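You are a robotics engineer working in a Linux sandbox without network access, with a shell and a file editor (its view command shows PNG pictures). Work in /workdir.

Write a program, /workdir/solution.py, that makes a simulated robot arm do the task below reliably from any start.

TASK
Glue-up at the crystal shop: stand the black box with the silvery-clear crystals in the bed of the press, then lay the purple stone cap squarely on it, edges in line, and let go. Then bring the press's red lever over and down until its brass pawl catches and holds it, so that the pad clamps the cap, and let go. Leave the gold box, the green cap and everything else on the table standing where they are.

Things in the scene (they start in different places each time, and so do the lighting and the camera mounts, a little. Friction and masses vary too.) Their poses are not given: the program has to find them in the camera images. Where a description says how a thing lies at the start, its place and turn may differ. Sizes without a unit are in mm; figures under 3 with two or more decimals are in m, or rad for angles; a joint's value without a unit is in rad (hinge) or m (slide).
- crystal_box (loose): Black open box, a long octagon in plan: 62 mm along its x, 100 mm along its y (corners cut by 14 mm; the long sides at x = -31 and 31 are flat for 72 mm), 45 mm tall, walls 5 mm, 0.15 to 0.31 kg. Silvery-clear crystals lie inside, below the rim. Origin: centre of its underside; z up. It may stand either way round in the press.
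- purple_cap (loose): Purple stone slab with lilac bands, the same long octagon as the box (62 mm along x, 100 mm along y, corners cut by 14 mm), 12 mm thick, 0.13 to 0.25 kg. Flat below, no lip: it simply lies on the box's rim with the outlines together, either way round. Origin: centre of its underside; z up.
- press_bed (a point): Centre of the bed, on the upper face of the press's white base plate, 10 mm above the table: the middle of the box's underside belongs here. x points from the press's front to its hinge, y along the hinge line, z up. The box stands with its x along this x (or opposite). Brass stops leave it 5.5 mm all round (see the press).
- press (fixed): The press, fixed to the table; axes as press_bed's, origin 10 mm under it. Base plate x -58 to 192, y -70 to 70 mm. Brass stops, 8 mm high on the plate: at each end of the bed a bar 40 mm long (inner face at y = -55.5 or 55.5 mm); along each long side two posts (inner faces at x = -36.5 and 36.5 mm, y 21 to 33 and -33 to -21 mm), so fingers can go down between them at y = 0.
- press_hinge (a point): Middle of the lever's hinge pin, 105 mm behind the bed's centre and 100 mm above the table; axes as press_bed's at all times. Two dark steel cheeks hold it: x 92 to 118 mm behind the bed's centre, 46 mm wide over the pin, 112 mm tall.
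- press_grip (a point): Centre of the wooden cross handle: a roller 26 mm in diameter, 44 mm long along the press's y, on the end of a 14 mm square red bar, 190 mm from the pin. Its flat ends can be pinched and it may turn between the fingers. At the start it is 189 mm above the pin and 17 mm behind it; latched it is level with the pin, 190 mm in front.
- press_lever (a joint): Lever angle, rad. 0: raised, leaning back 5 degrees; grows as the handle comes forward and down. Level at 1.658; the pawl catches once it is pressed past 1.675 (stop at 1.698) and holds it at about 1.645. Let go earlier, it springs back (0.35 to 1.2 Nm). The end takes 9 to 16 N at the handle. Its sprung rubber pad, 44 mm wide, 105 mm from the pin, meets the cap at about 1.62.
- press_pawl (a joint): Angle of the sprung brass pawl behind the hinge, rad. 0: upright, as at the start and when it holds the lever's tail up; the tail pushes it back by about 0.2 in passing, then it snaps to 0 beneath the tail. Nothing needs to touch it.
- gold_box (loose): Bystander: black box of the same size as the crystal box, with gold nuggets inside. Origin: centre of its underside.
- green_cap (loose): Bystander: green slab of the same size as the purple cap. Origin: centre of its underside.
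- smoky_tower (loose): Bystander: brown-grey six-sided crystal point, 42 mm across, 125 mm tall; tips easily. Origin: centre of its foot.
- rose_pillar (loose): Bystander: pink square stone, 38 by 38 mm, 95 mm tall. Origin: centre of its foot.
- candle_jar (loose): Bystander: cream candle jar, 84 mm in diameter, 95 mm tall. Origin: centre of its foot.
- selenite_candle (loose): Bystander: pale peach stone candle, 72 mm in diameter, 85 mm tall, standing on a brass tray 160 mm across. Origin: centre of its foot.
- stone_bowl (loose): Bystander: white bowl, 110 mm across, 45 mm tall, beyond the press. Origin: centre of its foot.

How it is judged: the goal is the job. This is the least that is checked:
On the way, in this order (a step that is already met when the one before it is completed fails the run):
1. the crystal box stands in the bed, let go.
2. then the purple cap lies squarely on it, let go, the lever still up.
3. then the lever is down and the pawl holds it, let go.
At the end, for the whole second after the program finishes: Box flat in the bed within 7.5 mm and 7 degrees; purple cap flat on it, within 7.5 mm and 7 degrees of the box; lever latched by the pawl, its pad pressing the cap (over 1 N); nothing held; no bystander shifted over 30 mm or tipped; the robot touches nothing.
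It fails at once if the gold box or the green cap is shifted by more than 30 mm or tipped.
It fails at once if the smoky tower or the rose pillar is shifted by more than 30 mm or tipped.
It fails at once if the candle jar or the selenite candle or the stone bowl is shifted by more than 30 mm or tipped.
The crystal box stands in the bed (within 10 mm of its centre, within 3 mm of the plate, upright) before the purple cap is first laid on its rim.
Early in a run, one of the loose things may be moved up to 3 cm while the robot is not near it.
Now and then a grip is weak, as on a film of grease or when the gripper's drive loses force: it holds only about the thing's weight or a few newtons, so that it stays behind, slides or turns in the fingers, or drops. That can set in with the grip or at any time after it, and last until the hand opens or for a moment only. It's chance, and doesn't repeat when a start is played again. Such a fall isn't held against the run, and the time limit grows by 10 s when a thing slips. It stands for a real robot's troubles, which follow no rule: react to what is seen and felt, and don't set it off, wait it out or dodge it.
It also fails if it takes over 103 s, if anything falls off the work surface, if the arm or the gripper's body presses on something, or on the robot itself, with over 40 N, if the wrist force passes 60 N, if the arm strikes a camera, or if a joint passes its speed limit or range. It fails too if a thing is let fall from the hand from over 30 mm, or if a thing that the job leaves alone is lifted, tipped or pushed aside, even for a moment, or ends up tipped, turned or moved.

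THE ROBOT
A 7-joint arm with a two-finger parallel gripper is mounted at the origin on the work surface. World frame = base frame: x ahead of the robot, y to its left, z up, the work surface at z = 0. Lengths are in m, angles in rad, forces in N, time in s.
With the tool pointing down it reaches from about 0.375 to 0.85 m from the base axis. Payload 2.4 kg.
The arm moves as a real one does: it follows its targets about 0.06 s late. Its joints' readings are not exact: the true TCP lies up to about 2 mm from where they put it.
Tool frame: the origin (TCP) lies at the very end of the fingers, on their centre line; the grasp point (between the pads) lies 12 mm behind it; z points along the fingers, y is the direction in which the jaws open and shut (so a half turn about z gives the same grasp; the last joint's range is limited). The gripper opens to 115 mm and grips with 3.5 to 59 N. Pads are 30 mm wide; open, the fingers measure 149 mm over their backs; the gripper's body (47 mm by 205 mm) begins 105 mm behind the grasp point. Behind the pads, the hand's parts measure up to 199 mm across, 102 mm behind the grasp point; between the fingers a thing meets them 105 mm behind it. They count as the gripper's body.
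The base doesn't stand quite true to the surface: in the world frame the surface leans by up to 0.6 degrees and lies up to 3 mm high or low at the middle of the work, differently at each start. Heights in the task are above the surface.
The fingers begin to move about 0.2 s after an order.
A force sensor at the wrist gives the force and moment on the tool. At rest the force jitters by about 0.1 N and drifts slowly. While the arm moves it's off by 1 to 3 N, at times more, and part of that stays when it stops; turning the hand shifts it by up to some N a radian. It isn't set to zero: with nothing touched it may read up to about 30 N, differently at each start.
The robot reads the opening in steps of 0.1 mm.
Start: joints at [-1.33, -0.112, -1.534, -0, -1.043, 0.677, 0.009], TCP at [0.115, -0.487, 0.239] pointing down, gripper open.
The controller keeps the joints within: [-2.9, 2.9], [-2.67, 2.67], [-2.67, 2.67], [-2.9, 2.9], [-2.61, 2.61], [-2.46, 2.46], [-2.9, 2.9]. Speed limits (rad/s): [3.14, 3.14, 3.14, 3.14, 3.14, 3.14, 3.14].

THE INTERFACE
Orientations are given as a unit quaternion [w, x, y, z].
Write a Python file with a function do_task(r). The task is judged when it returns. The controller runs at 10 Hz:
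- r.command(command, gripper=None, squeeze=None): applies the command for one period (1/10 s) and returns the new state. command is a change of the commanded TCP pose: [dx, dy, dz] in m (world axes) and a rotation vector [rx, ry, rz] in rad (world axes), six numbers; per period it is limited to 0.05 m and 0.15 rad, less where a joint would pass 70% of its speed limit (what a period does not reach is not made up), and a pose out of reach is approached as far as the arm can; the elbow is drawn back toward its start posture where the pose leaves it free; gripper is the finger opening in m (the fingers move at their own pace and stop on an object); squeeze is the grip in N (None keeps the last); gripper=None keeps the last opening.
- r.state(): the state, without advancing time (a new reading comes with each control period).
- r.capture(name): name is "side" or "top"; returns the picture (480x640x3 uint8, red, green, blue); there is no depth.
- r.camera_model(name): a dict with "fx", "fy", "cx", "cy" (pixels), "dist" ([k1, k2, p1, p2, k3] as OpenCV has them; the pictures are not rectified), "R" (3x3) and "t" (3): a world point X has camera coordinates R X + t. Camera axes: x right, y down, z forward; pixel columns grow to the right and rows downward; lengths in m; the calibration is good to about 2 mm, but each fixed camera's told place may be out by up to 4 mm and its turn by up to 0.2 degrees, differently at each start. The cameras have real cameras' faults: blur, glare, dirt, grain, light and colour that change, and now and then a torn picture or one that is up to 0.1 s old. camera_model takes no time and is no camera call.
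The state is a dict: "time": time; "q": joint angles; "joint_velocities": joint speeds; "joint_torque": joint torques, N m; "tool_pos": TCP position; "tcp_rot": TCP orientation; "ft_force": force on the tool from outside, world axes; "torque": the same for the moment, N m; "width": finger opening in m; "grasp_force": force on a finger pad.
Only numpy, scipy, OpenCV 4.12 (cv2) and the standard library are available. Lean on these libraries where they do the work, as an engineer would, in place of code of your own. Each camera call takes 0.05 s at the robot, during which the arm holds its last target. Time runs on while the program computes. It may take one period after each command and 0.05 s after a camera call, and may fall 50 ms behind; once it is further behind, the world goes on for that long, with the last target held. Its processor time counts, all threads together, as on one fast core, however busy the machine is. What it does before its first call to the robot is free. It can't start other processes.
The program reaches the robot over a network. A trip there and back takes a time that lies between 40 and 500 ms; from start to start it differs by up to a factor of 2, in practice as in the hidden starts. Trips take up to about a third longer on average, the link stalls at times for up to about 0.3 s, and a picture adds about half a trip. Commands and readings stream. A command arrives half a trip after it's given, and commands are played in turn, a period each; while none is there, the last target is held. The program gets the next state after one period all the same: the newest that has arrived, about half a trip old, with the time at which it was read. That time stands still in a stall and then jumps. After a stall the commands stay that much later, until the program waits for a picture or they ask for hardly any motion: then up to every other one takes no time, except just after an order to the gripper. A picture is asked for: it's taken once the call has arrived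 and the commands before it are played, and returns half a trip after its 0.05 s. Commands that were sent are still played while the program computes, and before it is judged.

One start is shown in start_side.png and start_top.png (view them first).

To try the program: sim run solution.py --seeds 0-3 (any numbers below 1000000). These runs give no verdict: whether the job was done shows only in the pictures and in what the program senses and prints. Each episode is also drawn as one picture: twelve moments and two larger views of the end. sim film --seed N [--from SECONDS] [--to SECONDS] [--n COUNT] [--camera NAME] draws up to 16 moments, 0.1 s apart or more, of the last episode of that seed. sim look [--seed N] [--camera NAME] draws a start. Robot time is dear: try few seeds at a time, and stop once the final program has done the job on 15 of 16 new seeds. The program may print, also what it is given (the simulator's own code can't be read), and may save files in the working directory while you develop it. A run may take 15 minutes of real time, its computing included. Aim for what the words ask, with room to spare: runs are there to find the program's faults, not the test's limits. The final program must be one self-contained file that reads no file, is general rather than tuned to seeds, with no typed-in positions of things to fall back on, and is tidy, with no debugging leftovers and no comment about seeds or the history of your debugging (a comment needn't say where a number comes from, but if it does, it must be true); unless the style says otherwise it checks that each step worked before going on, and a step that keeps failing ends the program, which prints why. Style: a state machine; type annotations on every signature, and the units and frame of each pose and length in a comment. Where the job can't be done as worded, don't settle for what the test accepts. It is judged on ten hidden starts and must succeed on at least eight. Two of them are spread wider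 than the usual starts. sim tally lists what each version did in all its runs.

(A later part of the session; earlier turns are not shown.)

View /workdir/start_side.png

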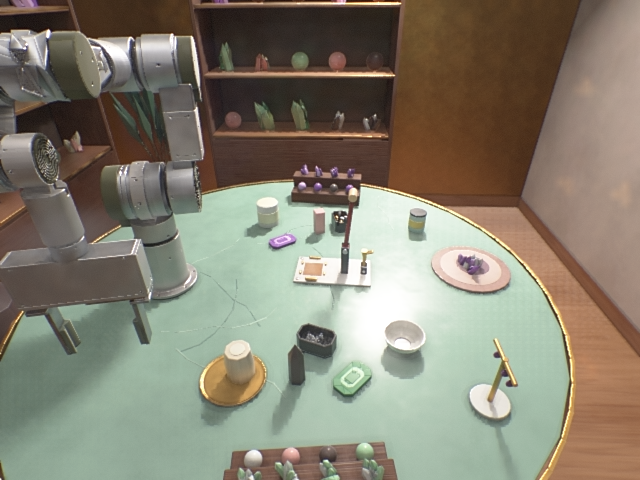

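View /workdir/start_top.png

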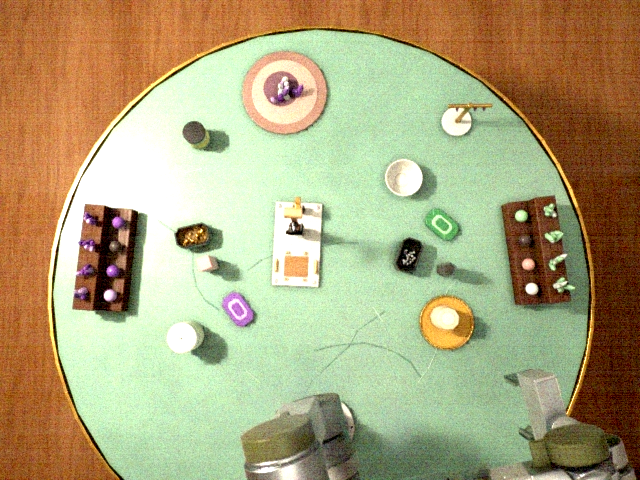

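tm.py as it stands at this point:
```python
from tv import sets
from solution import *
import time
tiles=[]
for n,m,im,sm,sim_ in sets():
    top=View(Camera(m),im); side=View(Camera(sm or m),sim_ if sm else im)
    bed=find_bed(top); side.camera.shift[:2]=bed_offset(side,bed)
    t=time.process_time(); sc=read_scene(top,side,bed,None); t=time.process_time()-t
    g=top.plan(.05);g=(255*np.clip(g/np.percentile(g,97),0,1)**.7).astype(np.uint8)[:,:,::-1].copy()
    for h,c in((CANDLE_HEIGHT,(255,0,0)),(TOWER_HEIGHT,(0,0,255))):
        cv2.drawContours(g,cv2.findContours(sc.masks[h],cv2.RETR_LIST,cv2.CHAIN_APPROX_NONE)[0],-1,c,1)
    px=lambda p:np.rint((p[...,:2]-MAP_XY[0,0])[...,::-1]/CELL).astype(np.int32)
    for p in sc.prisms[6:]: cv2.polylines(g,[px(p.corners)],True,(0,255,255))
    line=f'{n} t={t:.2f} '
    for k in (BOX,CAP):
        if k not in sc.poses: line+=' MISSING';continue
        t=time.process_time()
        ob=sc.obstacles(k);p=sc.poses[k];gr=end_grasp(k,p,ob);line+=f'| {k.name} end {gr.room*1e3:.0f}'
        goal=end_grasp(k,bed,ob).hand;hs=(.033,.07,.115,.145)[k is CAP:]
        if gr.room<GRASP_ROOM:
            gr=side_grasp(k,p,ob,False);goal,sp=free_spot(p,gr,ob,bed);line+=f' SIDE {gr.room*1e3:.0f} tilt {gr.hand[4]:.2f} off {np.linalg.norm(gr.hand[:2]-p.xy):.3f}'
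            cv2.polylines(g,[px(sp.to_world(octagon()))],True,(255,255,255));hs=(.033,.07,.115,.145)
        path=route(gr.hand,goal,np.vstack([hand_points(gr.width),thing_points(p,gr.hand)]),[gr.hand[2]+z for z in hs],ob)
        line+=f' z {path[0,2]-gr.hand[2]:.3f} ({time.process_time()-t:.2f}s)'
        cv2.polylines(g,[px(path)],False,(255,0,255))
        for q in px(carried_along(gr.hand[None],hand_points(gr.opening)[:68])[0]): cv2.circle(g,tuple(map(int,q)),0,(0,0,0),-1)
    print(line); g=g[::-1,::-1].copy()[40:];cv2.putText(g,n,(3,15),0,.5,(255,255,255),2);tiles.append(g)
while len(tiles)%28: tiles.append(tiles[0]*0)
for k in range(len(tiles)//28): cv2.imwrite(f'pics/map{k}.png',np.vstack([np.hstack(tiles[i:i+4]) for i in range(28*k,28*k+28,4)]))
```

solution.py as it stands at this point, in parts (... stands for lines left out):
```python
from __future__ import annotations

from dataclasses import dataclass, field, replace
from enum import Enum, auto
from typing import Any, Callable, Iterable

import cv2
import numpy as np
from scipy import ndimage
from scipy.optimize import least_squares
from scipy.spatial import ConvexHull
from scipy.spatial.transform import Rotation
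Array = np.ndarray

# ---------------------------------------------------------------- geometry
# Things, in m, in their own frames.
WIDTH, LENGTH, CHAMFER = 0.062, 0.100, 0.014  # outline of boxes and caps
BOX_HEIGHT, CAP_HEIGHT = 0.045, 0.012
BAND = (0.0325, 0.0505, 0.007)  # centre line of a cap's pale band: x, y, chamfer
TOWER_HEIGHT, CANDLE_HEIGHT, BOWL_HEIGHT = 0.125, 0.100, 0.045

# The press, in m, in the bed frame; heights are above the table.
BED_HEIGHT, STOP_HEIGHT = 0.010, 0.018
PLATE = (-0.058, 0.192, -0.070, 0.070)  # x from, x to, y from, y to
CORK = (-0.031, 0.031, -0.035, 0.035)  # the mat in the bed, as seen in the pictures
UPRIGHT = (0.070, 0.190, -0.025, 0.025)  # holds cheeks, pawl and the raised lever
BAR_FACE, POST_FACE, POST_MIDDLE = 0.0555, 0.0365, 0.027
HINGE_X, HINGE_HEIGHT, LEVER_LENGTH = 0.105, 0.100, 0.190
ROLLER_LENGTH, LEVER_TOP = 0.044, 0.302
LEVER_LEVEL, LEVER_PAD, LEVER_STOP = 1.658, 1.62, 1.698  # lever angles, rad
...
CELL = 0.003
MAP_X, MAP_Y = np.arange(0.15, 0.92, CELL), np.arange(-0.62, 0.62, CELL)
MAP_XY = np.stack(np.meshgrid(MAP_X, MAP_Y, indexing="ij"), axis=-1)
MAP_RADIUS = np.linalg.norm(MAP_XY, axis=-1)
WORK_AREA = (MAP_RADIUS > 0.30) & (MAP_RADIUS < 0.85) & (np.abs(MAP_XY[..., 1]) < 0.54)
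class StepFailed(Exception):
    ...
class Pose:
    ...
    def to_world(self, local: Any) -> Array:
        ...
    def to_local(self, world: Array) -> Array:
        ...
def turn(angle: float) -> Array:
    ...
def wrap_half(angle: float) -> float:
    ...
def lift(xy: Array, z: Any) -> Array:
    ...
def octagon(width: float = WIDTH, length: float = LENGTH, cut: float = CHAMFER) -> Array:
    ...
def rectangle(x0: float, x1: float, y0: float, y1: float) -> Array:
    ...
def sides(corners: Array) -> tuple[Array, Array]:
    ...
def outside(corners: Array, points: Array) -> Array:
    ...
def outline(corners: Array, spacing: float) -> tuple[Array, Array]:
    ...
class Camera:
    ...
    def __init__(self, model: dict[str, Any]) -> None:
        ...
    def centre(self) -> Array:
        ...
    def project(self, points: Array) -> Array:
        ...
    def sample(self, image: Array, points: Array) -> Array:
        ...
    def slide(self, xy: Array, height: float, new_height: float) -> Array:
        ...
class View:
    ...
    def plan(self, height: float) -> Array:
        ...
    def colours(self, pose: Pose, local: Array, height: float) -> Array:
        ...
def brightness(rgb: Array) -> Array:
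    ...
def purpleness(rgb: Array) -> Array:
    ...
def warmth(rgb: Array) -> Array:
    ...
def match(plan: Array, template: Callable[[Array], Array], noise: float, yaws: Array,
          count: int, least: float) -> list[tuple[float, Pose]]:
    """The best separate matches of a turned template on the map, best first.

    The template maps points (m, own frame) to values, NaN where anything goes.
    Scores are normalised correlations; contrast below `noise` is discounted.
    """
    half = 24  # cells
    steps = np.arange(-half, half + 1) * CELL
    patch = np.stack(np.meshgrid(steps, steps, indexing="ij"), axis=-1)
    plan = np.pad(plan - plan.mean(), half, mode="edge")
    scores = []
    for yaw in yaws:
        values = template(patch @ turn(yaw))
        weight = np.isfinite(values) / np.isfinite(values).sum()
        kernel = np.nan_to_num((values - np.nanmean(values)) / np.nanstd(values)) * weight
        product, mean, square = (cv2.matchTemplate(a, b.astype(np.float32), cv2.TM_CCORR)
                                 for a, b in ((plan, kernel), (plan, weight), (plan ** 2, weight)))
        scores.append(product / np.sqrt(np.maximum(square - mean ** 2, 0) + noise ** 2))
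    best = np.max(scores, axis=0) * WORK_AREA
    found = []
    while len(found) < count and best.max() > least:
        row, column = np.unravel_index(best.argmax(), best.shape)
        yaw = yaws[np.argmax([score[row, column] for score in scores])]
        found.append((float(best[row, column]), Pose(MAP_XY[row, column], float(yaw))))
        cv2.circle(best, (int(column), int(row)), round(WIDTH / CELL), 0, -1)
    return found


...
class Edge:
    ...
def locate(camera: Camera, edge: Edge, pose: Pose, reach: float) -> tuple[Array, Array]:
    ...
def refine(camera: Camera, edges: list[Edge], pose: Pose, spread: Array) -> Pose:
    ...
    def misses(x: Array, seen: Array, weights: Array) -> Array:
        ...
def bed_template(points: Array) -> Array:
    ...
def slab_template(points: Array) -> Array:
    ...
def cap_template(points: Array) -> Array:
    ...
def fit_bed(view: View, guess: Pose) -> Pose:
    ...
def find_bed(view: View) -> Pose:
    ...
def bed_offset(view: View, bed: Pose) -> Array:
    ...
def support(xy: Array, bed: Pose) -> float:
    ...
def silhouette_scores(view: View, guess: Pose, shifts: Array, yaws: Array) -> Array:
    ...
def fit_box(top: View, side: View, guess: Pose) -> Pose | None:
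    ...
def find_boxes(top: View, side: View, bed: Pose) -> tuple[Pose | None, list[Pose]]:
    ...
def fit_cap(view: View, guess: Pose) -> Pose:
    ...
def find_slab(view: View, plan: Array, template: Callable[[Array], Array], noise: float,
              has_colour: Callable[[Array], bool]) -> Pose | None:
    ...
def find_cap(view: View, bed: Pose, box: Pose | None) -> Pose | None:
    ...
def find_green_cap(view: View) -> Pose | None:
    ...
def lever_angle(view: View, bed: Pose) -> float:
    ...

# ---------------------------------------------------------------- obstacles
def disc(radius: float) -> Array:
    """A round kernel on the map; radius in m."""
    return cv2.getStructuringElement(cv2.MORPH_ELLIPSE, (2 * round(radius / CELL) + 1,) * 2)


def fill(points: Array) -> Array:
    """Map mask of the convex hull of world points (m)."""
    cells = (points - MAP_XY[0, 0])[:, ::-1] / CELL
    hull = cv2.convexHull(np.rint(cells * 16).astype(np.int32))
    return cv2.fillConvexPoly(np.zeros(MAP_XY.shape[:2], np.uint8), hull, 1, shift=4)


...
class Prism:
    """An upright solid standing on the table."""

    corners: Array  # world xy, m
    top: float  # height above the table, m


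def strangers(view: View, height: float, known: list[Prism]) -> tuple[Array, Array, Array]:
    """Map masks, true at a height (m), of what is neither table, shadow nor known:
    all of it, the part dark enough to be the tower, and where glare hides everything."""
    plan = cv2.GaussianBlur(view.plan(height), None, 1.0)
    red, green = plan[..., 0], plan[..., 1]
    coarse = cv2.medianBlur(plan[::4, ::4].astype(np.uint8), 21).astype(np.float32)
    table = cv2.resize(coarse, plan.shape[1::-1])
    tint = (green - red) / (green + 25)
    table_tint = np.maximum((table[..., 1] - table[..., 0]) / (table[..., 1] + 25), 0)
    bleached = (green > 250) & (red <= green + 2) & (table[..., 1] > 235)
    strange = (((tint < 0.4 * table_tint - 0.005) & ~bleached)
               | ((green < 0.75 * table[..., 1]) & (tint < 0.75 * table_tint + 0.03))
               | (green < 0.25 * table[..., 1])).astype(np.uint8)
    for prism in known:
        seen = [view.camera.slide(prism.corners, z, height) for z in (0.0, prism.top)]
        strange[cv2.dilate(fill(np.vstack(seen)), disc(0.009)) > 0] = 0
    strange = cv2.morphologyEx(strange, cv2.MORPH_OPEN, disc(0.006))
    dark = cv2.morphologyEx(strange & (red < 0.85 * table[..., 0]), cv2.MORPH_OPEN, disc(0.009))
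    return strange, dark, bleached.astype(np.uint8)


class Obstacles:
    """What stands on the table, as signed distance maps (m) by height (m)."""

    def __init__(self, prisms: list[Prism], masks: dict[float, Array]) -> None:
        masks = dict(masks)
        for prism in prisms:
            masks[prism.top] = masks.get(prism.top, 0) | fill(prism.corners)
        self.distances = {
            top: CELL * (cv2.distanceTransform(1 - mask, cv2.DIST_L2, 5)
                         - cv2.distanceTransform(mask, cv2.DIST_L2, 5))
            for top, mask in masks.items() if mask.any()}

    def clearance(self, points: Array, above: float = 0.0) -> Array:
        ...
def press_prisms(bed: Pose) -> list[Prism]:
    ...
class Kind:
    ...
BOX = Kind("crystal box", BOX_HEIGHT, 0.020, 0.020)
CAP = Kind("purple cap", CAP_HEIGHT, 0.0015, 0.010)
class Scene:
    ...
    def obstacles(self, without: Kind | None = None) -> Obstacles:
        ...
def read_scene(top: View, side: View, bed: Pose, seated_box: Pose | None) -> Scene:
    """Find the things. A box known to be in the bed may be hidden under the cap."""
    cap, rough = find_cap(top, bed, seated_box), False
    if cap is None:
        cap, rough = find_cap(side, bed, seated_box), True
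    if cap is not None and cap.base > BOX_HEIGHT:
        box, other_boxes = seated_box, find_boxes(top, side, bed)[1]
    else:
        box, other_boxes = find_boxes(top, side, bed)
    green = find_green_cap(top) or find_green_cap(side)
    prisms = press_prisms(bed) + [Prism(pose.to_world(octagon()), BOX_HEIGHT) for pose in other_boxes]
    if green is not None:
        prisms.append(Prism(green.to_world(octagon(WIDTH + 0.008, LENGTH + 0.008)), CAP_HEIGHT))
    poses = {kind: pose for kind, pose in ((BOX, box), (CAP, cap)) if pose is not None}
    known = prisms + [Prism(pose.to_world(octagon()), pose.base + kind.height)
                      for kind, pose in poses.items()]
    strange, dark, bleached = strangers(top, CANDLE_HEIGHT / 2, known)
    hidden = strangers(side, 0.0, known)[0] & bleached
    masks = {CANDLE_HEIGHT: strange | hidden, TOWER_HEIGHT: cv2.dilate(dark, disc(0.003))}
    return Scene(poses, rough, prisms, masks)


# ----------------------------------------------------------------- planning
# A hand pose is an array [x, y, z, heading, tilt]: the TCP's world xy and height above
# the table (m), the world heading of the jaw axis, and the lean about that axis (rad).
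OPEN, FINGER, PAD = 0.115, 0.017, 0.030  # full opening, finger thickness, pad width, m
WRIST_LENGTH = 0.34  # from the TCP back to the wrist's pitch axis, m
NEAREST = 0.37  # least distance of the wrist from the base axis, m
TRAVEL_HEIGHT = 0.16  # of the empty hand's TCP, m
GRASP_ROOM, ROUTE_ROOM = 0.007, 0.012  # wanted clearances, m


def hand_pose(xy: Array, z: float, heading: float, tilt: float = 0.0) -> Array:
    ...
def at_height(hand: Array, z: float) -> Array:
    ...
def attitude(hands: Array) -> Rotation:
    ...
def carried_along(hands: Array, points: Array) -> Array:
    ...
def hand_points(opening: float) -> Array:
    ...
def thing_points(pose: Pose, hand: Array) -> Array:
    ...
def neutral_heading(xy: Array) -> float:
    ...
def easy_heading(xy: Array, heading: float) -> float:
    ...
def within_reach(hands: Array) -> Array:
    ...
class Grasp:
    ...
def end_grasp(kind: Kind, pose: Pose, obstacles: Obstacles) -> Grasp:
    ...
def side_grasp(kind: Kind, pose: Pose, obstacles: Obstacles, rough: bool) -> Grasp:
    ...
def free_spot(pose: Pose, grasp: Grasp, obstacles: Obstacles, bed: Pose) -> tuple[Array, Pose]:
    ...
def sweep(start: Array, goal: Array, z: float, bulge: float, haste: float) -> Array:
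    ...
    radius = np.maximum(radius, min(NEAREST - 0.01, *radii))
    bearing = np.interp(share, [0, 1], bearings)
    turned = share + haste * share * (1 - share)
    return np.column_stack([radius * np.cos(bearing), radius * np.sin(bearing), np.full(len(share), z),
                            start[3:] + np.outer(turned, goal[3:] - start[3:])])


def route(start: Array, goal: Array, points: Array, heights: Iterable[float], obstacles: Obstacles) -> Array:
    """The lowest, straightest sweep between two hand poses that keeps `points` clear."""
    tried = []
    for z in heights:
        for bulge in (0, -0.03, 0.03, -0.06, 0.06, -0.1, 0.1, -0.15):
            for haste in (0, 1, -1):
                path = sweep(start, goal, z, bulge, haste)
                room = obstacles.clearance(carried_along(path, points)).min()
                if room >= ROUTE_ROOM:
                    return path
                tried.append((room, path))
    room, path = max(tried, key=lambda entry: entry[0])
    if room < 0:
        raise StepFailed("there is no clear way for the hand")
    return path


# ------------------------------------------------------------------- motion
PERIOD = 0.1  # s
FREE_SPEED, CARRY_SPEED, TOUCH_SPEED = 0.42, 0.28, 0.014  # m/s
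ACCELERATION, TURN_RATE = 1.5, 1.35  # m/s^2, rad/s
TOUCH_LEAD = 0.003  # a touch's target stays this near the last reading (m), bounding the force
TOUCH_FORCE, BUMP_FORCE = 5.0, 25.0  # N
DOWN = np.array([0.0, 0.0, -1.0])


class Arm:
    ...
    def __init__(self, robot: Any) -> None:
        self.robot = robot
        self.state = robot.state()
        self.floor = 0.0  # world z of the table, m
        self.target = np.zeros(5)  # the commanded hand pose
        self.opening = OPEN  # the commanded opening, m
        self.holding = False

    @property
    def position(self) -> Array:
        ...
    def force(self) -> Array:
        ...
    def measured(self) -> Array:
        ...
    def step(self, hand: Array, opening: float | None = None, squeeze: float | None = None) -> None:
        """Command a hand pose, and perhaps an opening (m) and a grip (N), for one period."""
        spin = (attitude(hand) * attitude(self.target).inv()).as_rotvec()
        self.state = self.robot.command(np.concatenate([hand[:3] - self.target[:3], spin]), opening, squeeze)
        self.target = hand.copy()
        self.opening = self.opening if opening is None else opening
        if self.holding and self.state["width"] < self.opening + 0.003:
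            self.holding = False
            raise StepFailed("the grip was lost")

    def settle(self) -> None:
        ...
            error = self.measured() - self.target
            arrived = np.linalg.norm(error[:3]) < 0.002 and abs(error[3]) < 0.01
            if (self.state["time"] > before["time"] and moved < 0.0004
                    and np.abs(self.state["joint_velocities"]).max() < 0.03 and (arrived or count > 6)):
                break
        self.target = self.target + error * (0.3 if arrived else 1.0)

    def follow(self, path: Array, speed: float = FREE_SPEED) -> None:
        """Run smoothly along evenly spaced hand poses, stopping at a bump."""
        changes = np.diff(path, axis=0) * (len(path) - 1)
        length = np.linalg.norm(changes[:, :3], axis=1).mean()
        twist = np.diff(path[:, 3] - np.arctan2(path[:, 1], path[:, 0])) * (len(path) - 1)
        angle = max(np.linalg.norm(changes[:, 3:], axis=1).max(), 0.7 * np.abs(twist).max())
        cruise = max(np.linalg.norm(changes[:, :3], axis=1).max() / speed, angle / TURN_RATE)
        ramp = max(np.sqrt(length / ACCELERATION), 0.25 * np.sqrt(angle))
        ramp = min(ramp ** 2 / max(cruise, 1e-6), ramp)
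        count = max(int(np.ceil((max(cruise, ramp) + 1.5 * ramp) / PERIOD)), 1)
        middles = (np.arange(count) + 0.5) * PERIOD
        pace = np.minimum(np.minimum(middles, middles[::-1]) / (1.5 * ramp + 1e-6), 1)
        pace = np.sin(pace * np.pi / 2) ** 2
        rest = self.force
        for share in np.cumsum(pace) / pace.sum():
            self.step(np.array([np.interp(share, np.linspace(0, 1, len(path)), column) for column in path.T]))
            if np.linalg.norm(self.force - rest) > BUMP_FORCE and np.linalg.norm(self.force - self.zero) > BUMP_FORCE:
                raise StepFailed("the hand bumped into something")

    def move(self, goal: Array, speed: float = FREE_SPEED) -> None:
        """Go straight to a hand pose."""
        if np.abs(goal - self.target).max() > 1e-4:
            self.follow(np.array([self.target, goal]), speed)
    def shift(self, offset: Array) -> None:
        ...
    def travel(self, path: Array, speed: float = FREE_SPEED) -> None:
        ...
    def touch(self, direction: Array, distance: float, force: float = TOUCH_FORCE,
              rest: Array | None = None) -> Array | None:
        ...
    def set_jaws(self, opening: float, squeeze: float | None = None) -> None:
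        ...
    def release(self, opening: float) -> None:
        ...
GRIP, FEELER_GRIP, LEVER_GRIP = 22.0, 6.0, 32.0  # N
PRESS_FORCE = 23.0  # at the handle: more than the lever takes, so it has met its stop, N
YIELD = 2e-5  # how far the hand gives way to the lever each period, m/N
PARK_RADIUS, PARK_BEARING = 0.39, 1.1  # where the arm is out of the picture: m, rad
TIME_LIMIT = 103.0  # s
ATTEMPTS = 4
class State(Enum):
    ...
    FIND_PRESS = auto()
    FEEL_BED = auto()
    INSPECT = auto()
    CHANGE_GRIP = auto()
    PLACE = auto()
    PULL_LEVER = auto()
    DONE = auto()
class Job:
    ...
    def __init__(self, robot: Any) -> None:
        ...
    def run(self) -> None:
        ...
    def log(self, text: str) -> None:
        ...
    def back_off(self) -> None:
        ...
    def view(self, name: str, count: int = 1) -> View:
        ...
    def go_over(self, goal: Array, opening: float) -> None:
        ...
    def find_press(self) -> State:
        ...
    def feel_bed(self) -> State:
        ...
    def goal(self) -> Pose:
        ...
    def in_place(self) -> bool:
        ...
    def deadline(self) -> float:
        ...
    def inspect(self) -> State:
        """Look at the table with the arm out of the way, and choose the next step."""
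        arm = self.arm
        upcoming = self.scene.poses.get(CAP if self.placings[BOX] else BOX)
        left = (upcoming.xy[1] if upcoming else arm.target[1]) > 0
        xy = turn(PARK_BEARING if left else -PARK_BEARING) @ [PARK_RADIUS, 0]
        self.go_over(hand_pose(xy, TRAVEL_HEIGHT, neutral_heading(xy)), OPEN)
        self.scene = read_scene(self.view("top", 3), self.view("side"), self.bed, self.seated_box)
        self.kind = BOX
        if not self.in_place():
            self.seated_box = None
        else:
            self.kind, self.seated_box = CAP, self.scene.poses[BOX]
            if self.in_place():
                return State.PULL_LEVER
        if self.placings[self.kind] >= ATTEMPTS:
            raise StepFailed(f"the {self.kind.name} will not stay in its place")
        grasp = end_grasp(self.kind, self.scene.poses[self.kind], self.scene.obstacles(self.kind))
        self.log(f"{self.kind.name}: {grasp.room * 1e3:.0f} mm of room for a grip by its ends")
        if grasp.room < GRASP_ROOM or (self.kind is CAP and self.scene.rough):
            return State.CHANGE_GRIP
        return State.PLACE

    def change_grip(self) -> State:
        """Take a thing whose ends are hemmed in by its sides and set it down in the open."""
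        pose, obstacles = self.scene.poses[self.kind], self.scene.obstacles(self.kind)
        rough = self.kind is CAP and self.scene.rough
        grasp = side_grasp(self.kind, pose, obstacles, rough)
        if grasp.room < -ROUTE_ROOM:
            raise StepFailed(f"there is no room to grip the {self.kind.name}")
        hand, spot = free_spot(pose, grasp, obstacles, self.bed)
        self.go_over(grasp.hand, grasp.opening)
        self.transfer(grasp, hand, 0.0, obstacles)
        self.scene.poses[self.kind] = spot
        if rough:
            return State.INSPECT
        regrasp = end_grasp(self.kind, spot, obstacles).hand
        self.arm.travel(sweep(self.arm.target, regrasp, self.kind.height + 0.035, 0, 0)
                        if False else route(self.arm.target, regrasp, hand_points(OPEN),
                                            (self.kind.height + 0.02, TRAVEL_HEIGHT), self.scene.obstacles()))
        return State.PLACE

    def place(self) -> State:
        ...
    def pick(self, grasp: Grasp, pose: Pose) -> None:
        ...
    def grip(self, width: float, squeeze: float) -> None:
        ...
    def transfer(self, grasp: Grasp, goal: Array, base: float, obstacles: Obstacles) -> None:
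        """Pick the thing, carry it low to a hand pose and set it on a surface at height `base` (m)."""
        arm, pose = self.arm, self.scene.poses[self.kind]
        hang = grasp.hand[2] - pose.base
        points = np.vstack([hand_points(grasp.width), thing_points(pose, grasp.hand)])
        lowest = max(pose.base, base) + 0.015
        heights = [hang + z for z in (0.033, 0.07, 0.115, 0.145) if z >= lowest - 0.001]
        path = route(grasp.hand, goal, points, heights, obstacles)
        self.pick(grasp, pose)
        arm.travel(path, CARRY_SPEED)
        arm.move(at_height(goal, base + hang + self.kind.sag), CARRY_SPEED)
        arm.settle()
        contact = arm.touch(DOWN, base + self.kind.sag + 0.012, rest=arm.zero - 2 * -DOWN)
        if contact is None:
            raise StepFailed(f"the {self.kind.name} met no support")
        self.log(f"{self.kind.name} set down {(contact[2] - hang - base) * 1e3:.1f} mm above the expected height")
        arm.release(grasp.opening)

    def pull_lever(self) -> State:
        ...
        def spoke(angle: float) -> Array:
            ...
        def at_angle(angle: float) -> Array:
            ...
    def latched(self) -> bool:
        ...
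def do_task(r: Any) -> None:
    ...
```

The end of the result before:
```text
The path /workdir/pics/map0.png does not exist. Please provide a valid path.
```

```bash
cd /workdir; export OPENBLAS_NUM_THREADS=1 OPENCV_FOR_THREADS_NUM=1; sed -i 's/^        path=route(\(.*\))$/        try: path=route(\1)\n        except StepFailed as e: line+=str(e); continue/' tm.py; python tm.py | tail -34
```

View /workdir/pics/map0.png

```text
p16 t=0.87 | crystal box end 12 z 0.145 (0.06s)| purple cap end 45there is no clear way for the hand
p17 t=0.81 | crystal box end 58 z 0.033 (0.01s)| purple cap end 34there is no clear way for the hand
100 t=0.73 | crystal box end 9 z 0.070 (0.05s)| purple cap end 48 z 0.070 (0.01s)
101 t=0.75 | crystal box end 45 z 0.033 (0.01s)| purple cap end 16 z 0.070 (0.01s)
102 t=0.74 | crystal box end 41 z 0.033 (0.01s)| purple cap end 7 SIDE 9 tilt -0.35 off 0.012 z 0.033 (0.43s)
103 t=0.74 | crystal box end 17 z 0.033 (0.01s)| purple cap end 16 z 0.070 (0.01s)
104 t=0.74 | crystal box end 9 z 0.033 (0.01s)| purple cap end 80 z 0.070 (0.01s)
105 t=0.54 | crystal box end 32 z 0.033 (0.01s)| purple cap end -4 SIDE 46 tilt 0.00 off 0.000 z 0.033 (0.15s)
106 t=0.72 | crystal box end 44 z 0.033 (0.01s)| purple cap end 39 z 0.070 (0.01s)
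107 t=0.72 | crystal box end 34 z 0.033 (0.01s)| purple cap end 9 z 0.070 (0.01s)
108 t=0.74 | crystal box end 34 z 0.115 (0.05s)| purple cap end 45 z 0.070 (0.01s)
109 t=0.74 | crystal box end 35 z 0.033 (0.02s)| purple cap end 48there is no clear way for the hand
110 t=0.72 | crystal box end 94 z 0.033 (0.01s)| purple cap end 93 z 0.070 (0.03s)
111 t=0.79 | crystal box end 6 SIDE 57 tilt 0.00 off 0.000 z 0.033 (0.07s)| purple cap end 19 z 0.070 (0.01s)
112 t=0.74 | crystal box end 37 z 0.033 (0.01s)| purple cap end 70 z 0.070 (0.02s)
113 t=0.74 | crystal box end 20 z 0.115 (0.04s)| purple cap end 16 z 0.070 (0.01s)
114 t=0.96 | crystal box end 8 z 0.033 (0.08s)| purple cap end 3 SIDE -7 tilt 0.00 off 0.000 z 0.070 (0.15s)
115 t=0.73 | crystal box end 12 z 0.115 (0.05s)| purple cap end 16 z 0.070 (0.01s)
116 t=0.84 | crystal box end 59 z 0.033 (0.01s)| purple cap end 4 SIDE 15 tilt 0.00 off 0.000 z 0.033 (0.08s)
117 t=0.75 | crystal box end 22 z 0.033 (0.01s)| purple cap end 29 z 0.070 (0.01s)
118 t=0.83 | crystal box end 34 z 0.033 (0.01s)| purple cap end 19 z 0.070 (0.01s)
119 t=0.77 | crystal box end 80 z 0.033 (0.01s)| purple cap end 79 z 0.070 (0.01s)
120 t=0.86 | crystal box end 8 z 0.033 (0.01s)| purple cap end -28 SIDE 21 tilt 0.00 off 0.000 z 0.070 (0.10s)
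121 t=0.74 | crystal box end 19 z 0.033 (0.01s)| purple cap end 16 z 0.115 (0.03s)
122 t=0.77 | crystal box end -9 SIDE 39 tilt 0.00 off 0.000 z 0.033 (0.17s)| purple cap end 21 z 0.070 (0.01s)
123 t=0.76 | crystal box end 28 z 0.115 (0.06s)| purple cap end 6 SIDE 67 tilt 0.00 off 0.000 z 0.033 (0.08s)
124 t=0.73 | crystal box end 9 z 0.033 (0.01s)| purple cap end 41 z 0.070 (0.02s)
125 t=0.82 | crystal box end 12 z 0.145 (0.07s)| purple cap end 46there is no clear way for the hand
126 t=0.73 | crystal box end 106 z 0.033 (0.02s)| purple cap end 16 z 0.115 (0.04s)
127 t=0.73 | crystal box end 9 z 0.145 (0.08s)| purple cap end 25 z 0.070 (0.01s)
128 t=0.85 | crystal box end 56 z 0.033 (0.01s)| purple cap end 33there is no clear way for the hand
129 t=0.74 | crystal box end -6 SIDE 9 tilt 0.00 off 0.000 z 0.033 (0.09s)| purple cap end -4 SIDE 31 tilt 0.00 off 0.000 z 0.033 (0.08s)
130 t=0.73 | crystal box end 9 z 0.033 (0.01s)| purple cap end 46 z 0.070 (0.01s)
131 t=0.75 | crystal box end 32 z 0.115 (0.05s)| purple cap end 96 z 0.070 (0.01s)
```

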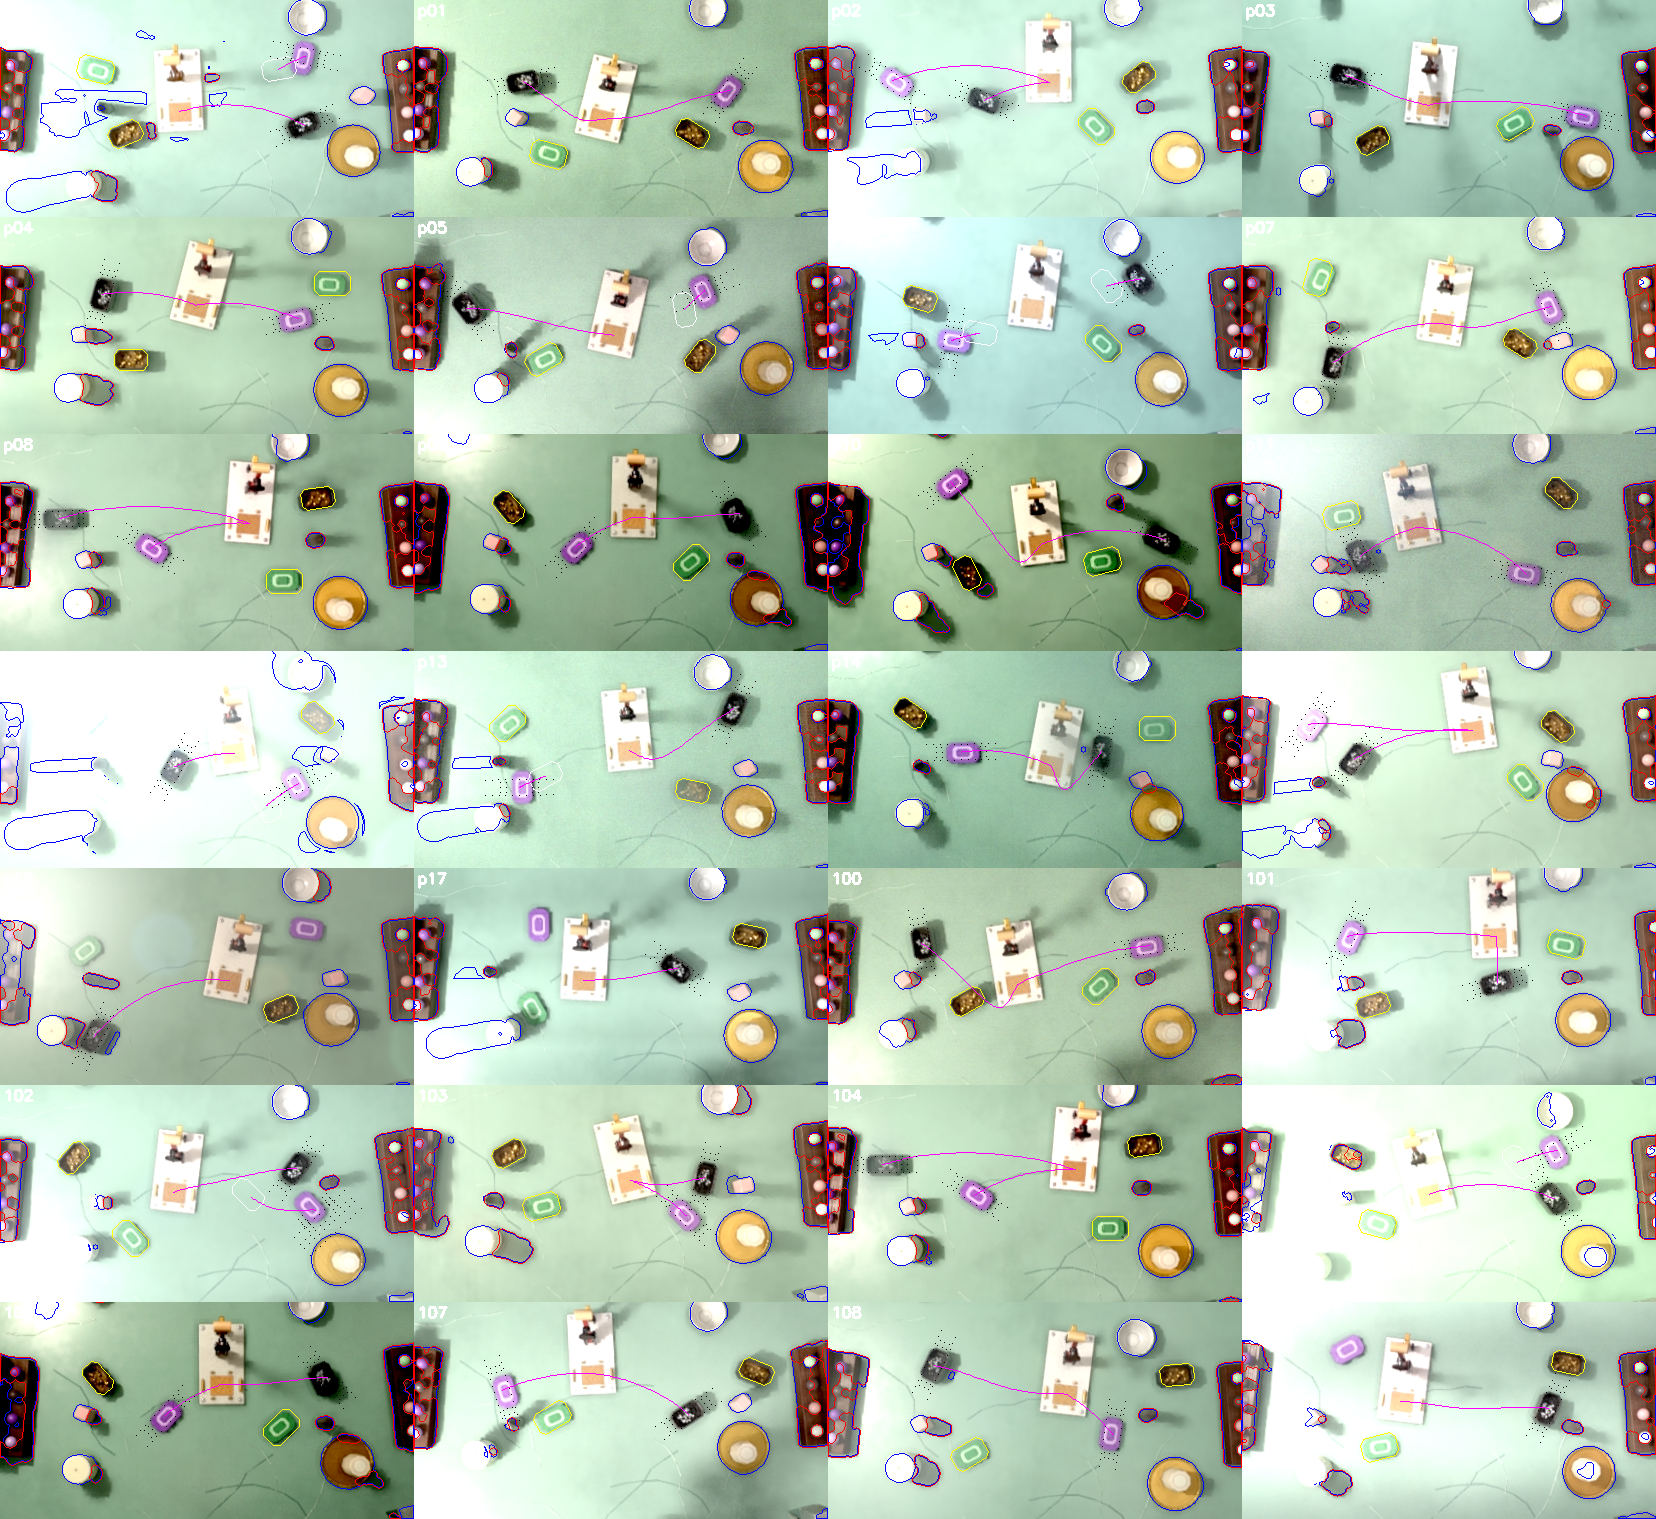

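```bash
cd /workdir; export OPENBLAS_NUM_THREADS=1 OPENCV_FOR_THREADS_NUM=1; python - <<'E'
s=open('solution.py').read()
a=s.index('def strangers');b=s.index('class Obstacles')
s=s[:a]+'''class Marks:
    """Map masks, true at one height (m), of where a picture differs from the bare table."""

    def __init__(self, view: View, height: float, known: list[Prism]) -> None:
        plan = cv2.GaussianBlur(view.plan(height), None, 1.0)
        coarse = cv2.medianBlur(plan[::4, ::4].astype(np.uint8), 21).astype(np.float32)
        table = cv2.resize(coarse, plan.shape[1::-1])
        tint, table_tint = ((rgb[..., 1] - rgb[..., 0]) / (rgb[..., 1] + 25) for rgb in (plan, table))
        share = plan[..., 1] / (table[..., 1] + 1)
        self.known = np.zeros(MAP_XY.shape[:2], bool)
        for prism in known:
            seen = [view.camera.slide(prism.corners, z, height) for z in (0.0, prism.top)]
            self.known |= fill(np.vstack(seen))
        self.known = grow(self.known, 0.009)
        self.bleached = (plan[..., 1] > 250) & (tint > -0.007) & (table[..., 1] > 235)
        self.coloured = (tint < 0.4 * np.maximum(table_tint, 0) - 0.005) & ~self.bleached & ~self.known
        self.dim = (plan[..., 0] < 0.85 * table[..., 0]) & ~self.known  # shadows too
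        self.dark = self.dim & ((share < 0.25) | ((share < 0.75) & (tint < 0.75 * table_tint + 0.02)))


def strangers(top: View, side: View, known: list[Prism]) -> dict[float, Array]:
    """Map masks by height (m) of unrecognised things; dark ones count as tall as the tower.

    What may be only shadow or glare from above counts where the side camera sees something.
    """
    above, beside = Marks(top, CANDLE_HEIGHT / 2, known), Marks(side, 0.0, known)
    something = grow(solid(beside.coloured | beside.dark), 0.006)
    glare = above.bleached & ~above.known
    anything = solid(above.coloured | (above.dark & beside.known) | ((above.dim | glare) & something))
    tall = solid(anything & (above.dim | (glare & beside.dark)))
    return {CANDLE_HEIGHT: anything, TOWER_HEIGHT: grow(tall, 0.003)}


'''+s[b:]
s=s.replace('''def fill(points''','''def grow(mask: Array, radius: float) -> Array:
    """A map mask widened by a radius (m)."""
    return cv2.dilate(mask.astype(np.uint8), disc(radius)) > 0


def solid(mask: Array) -> Array:
    """A map mask without its specks and slivers."""
    return cv2.morphologyEx(mask.astype(np.uint8), cv2.MORPH_OPEN, disc(0.009)) > 0


def fill(points''').replace("hull, 1, shift=4)","hull, 1, shift=4) > 0")
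s=s.replace("masks.get(prism.top, 0)","masks.get(prism.top, False)").replace("cv2.distanceTransform(1 - mask,","cv2.distanceTransform(np.uint8(~mask),").replace("cv2.distanceTransform(mask,","cv2.distanceTransform(np.uint8(mask),")
a=s.index('    strange, dark, bleached = strangers');b=s.index('# ----------------------------------------------------------------- planning')
s=s[:a]+"    return Scene(poses, rough, prisms, strangers(top, side, known))\n\n\n"+s[b:]
a=s.index('def sweep');b=s.index('# ------------------------------------------------------------------- motion')
s=s[:a]+'''def sweep(start: Array, goal: Array, z: float, bulge: float, corner: float, haste: float) -> Array:
    """Hand poses round the base at height z (m), bulging outward by `bulge` (m).

    With `corner` above 1 the hand moves radially first, below 1 last.
    With `haste` above 1 it turns early, below 1 late.
    """
    share = np.linspace(0, 1, 41)

    def early(factor: float) -> Array:
        return factor * share / (1 + (factor - 1) * share)

    radii, bearings = zip(*((np.hypot(*end[:2]), np.arctan2(end[1], end[0])) for end in (start, goal)))
    radius = np.interp(early(corner), [0, 1], radii) + bulge * np.sin(np.pi * share)
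    radius = np.maximum(radius, min(NEAREST - 0.01, *radii))
    bearing = np.interp(early(1 / corner), [0, 1], bearings)
    return np.column_stack([radius * np.cos(bearing), radius * np.sin(bearing), np.full(len(share), z),
                            start[3:] + np.outer(early(haste), goal[3:] - start[3:])])


def route(start: Array, goal: Array, points: Array, heights: Iterable[float], obstacles: Obstacles) -> Array:
    """The lowest, plainest sweep between two hand poses that keeps `points` clear."""
    shapes = list(product((0, -0.04, 0.04, -0.09, 0.09), (1, 4, 0.25), (1, 4, 0.25)))
    tried = []
    for z in heights:
        ends = np.array([at_height(start, z), at_height(goal, z)])
        end_room = obstacles.clearance(carried_along(ends, points)).min()
        for shape in shapes if end_room >= GRASP_ROOM or z == max(heights) else ():
            path = sweep(start, goal, z, *shape)
            room = obstacles.clearance(carried_along(path, points)).min()
            if room >= min(ROUTE_ROOM, end_room):
                return path
            tried.append((room, path))
    room, path = max(tried, key=lambda entry: entry[0])
    if room < 0:
        raise StepFailed("there is no clear way for the hand")
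    return path


'''+s[b:]
s=s.replace("heights: Iterable[float]","heights: Sequence[float]").replace("Callable, Iterable","Callable, Sequence").replace("from typing","from itertools import product\nfrom typing")
s=s.replace("product, mean, square =","overlap, mean, square =").replace("scores.append(product /","scores.append(overlap /")
a=s.index('    def follow');b=s.index('    def move(')
s=s[:a]+'''    def follow(self, path: Array, speed: float = FREE_SPEED) -> None:
        """Run smoothly through hand poses at up to `speed` (m/s), stopping at a bump."""
        changes = np.diff(path, axis=0)
        lengths, angles = np.linalg.norm(changes[:, :3], axis=1), np.linalg.norm(changes[:, 3:], axis=1)
        twists = np.abs(np.diff(path[:, 3] - np.arctan2(path[:, 1], path[:, 0])))  # of the last joint
        times = np.append(0, np.cumsum(np.max([lengths / speed, angles / TURN_RATE, twists / TWIST_RATE], axis=0)))
        brisk = np.sqrt(max(lengths.sum(), 0.1 * angles.sum()) / ACCELERATION)  # s, speeding up all the way
        cruise = max(times[-1], brisk, PERIOD / 2)
        ramp = max(brisk ** 2 / cruise, PERIOD / 2)
        middles = (np.arange(np.ceil((cruise + ramp) / PERIOD)) + 0.5) * PERIOD
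        pace = np.sin(np.minimum(np.minimum(middles, middles[::-1]) / ramp, 1) * np.pi / 2) ** 2
        before = self.force
        for time in times[-1] * np.cumsum(pace) / pace.sum():
            self.step(np.array([np.interp(time, times, column) for column in path.T]))
            if min(np.linalg.norm(self.force - rest) for rest in (before, self.zero)) > BUMP_FORCE:
                raise StepFailed("the hand bumped into something")

'''+s[b:]
s=s.replace("ACCELERATION, TURN_RATE = 1.5, 1.35  # m/s^2, rad/s","ACCELERATION, TURN_RATE, TWIST_RATE = 1.0, 1.35, 1.9  # m/s^2, rad/s, rad/s")
s=s.replace("        self.holding = False\n\n    @property","        self.holding = False\n        self.zero = self.force  # the latest wrist reading with nothing touched, N\n\n    @property")
a=s.index("        self.arm.travel(sweep(");b=s.index("        return State.PLACE\n\n    def place")
s=s[:a]+'''        heights = (self.kind.height + 0.02, TRAVEL_HEIGHT)
        self.arm.travel(route(self.arm.target, regrasp, hand_points(OPEN), heights, self.scene.obstacles()))
'''+s[b:]
s=s.replace("WRIST_LENGTH = 0.34","WRIST_LENGTH = 0.35").replace("arm.zero - 2 * -DOWN","arm.zero")
s=s.replace("TOWER_HEIGHT, CANDLE_HEIGHT, BOWL_HEIGHT = 0.125, 0.100, 0.045","TOWER_HEIGHT, CANDLE_HEIGHT = 0.125, 0.100")
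open('solution.py','w').write(s)
E
sed -i 's/sc.masks\[h\]/np.uint8(sc.masks[h])/; s/^for n,m,im,sm,sim_ in sets():/for n,m,im,sm,sim_ in sets()[:int(__import__("sys").argv[1])]:/' tm.py; python tm.py 50 | tail -32 | grep -E "way|MISS"; python tm.py 18
```

View /workdir/pics/map0.png

```text
109 t=0.92 | crystal box end 38 z 0.033 (0.02s)| purple cap end 48there is no clear way for the hand
128 t=1.39 | crystal box end 56 z 0.033 (0.02s)| purple cap end 33there is no clear way for the hand
p00 t=0.87 | crystal box end 9 z 0.145 (0.01s)| purple cap end -16 SIDE 38 tilt 0.00 off 0.000 z 0.145 (0.33s)
p01 t=1.08 | crystal box end 49 z 0.033 (0.04s)| purple cap end 15 z 0.070 (0.03s)
p02 t=0.91 | crystal box end 53 z 0.033 (0.01s)| purple cap end 11 z 0.070 (0.01s)
p03 t=1.08 | crystal box end 94 z 0.033 (0.03s)| purple cap end 15 z 0.070 (0.04s)
p04 t=0.76 | crystal box end 9 z 0.145 (0.11s)| purple cap end 39 z 0.070 (0.01s)
p05 t=0.72 | crystal box end 9 z 0.145 (0.11s)| purple cap end 3 SIDE 37 tilt 0.00 off 0.000 z 0.033 (0.07s)
p06 t=0.74 | crystal box end 8 z 0.033 (0.01s)| purple cap end 15 z 0.070 (0.01s)
p07 t=0.77 | crystal box end 3 SIDE 54 tilt 0.00 off 0.000 z 0.033 (0.09s)| purple cap end 8 z 0.145 (0.08s)
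p08 t=1.04 | crystal box end 9 z 0.033 (0.02s)| purple cap end 82 z 0.070 (0.01s)
p09 t=0.80 | crystal box end 38 z 0.033 (0.01s)| purple cap end 42 z 0.070 (0.01s)
p10 t=1.14 | crystal box end 34 z 0.033 (0.02s)| purple cap end 106 z 0.070 (0.02s)
p11 t=0.92 | crystal box end 17 z 0.033 (0.01s)| purple cap end 16 z 0.070 (0.01s)
p12 t=0.85 | crystal box end 55 z 0.033 (0.01s)| purple cap end 3 SIDE 16 tilt 0.00 off 0.012 z 0.033 (0.07s)
p13 t=0.73 | crystal box end 6 SIDE 22 tilt 0.00 off 0.000 z 0.033 (0.08s)| purple cap end -12 SIDE 24 tilt 0.00 off 0.000 z 0.033 (0.31s)
p14 t=0.80 | crystal box end 11 z 0.145 (0.12s)| purple cap end 7 SIDE 77 tilt 0.00 off 0.000 z 0.033 (0.11s)
p15 t=0.95 | crystal box end 9 z 0.033 (0.01s)| purple cap end 46 z 0.070 (0.02s)
p16 t=1.08 | crystal box end 12 z 0.145 (0.02s)| purple cap end 45 z 0.070 (0.02s)
p17 t=1.16 | crystal box end 9 z 0.145 (0.02s)| purple cap end 34there is no clear way for the hand
```

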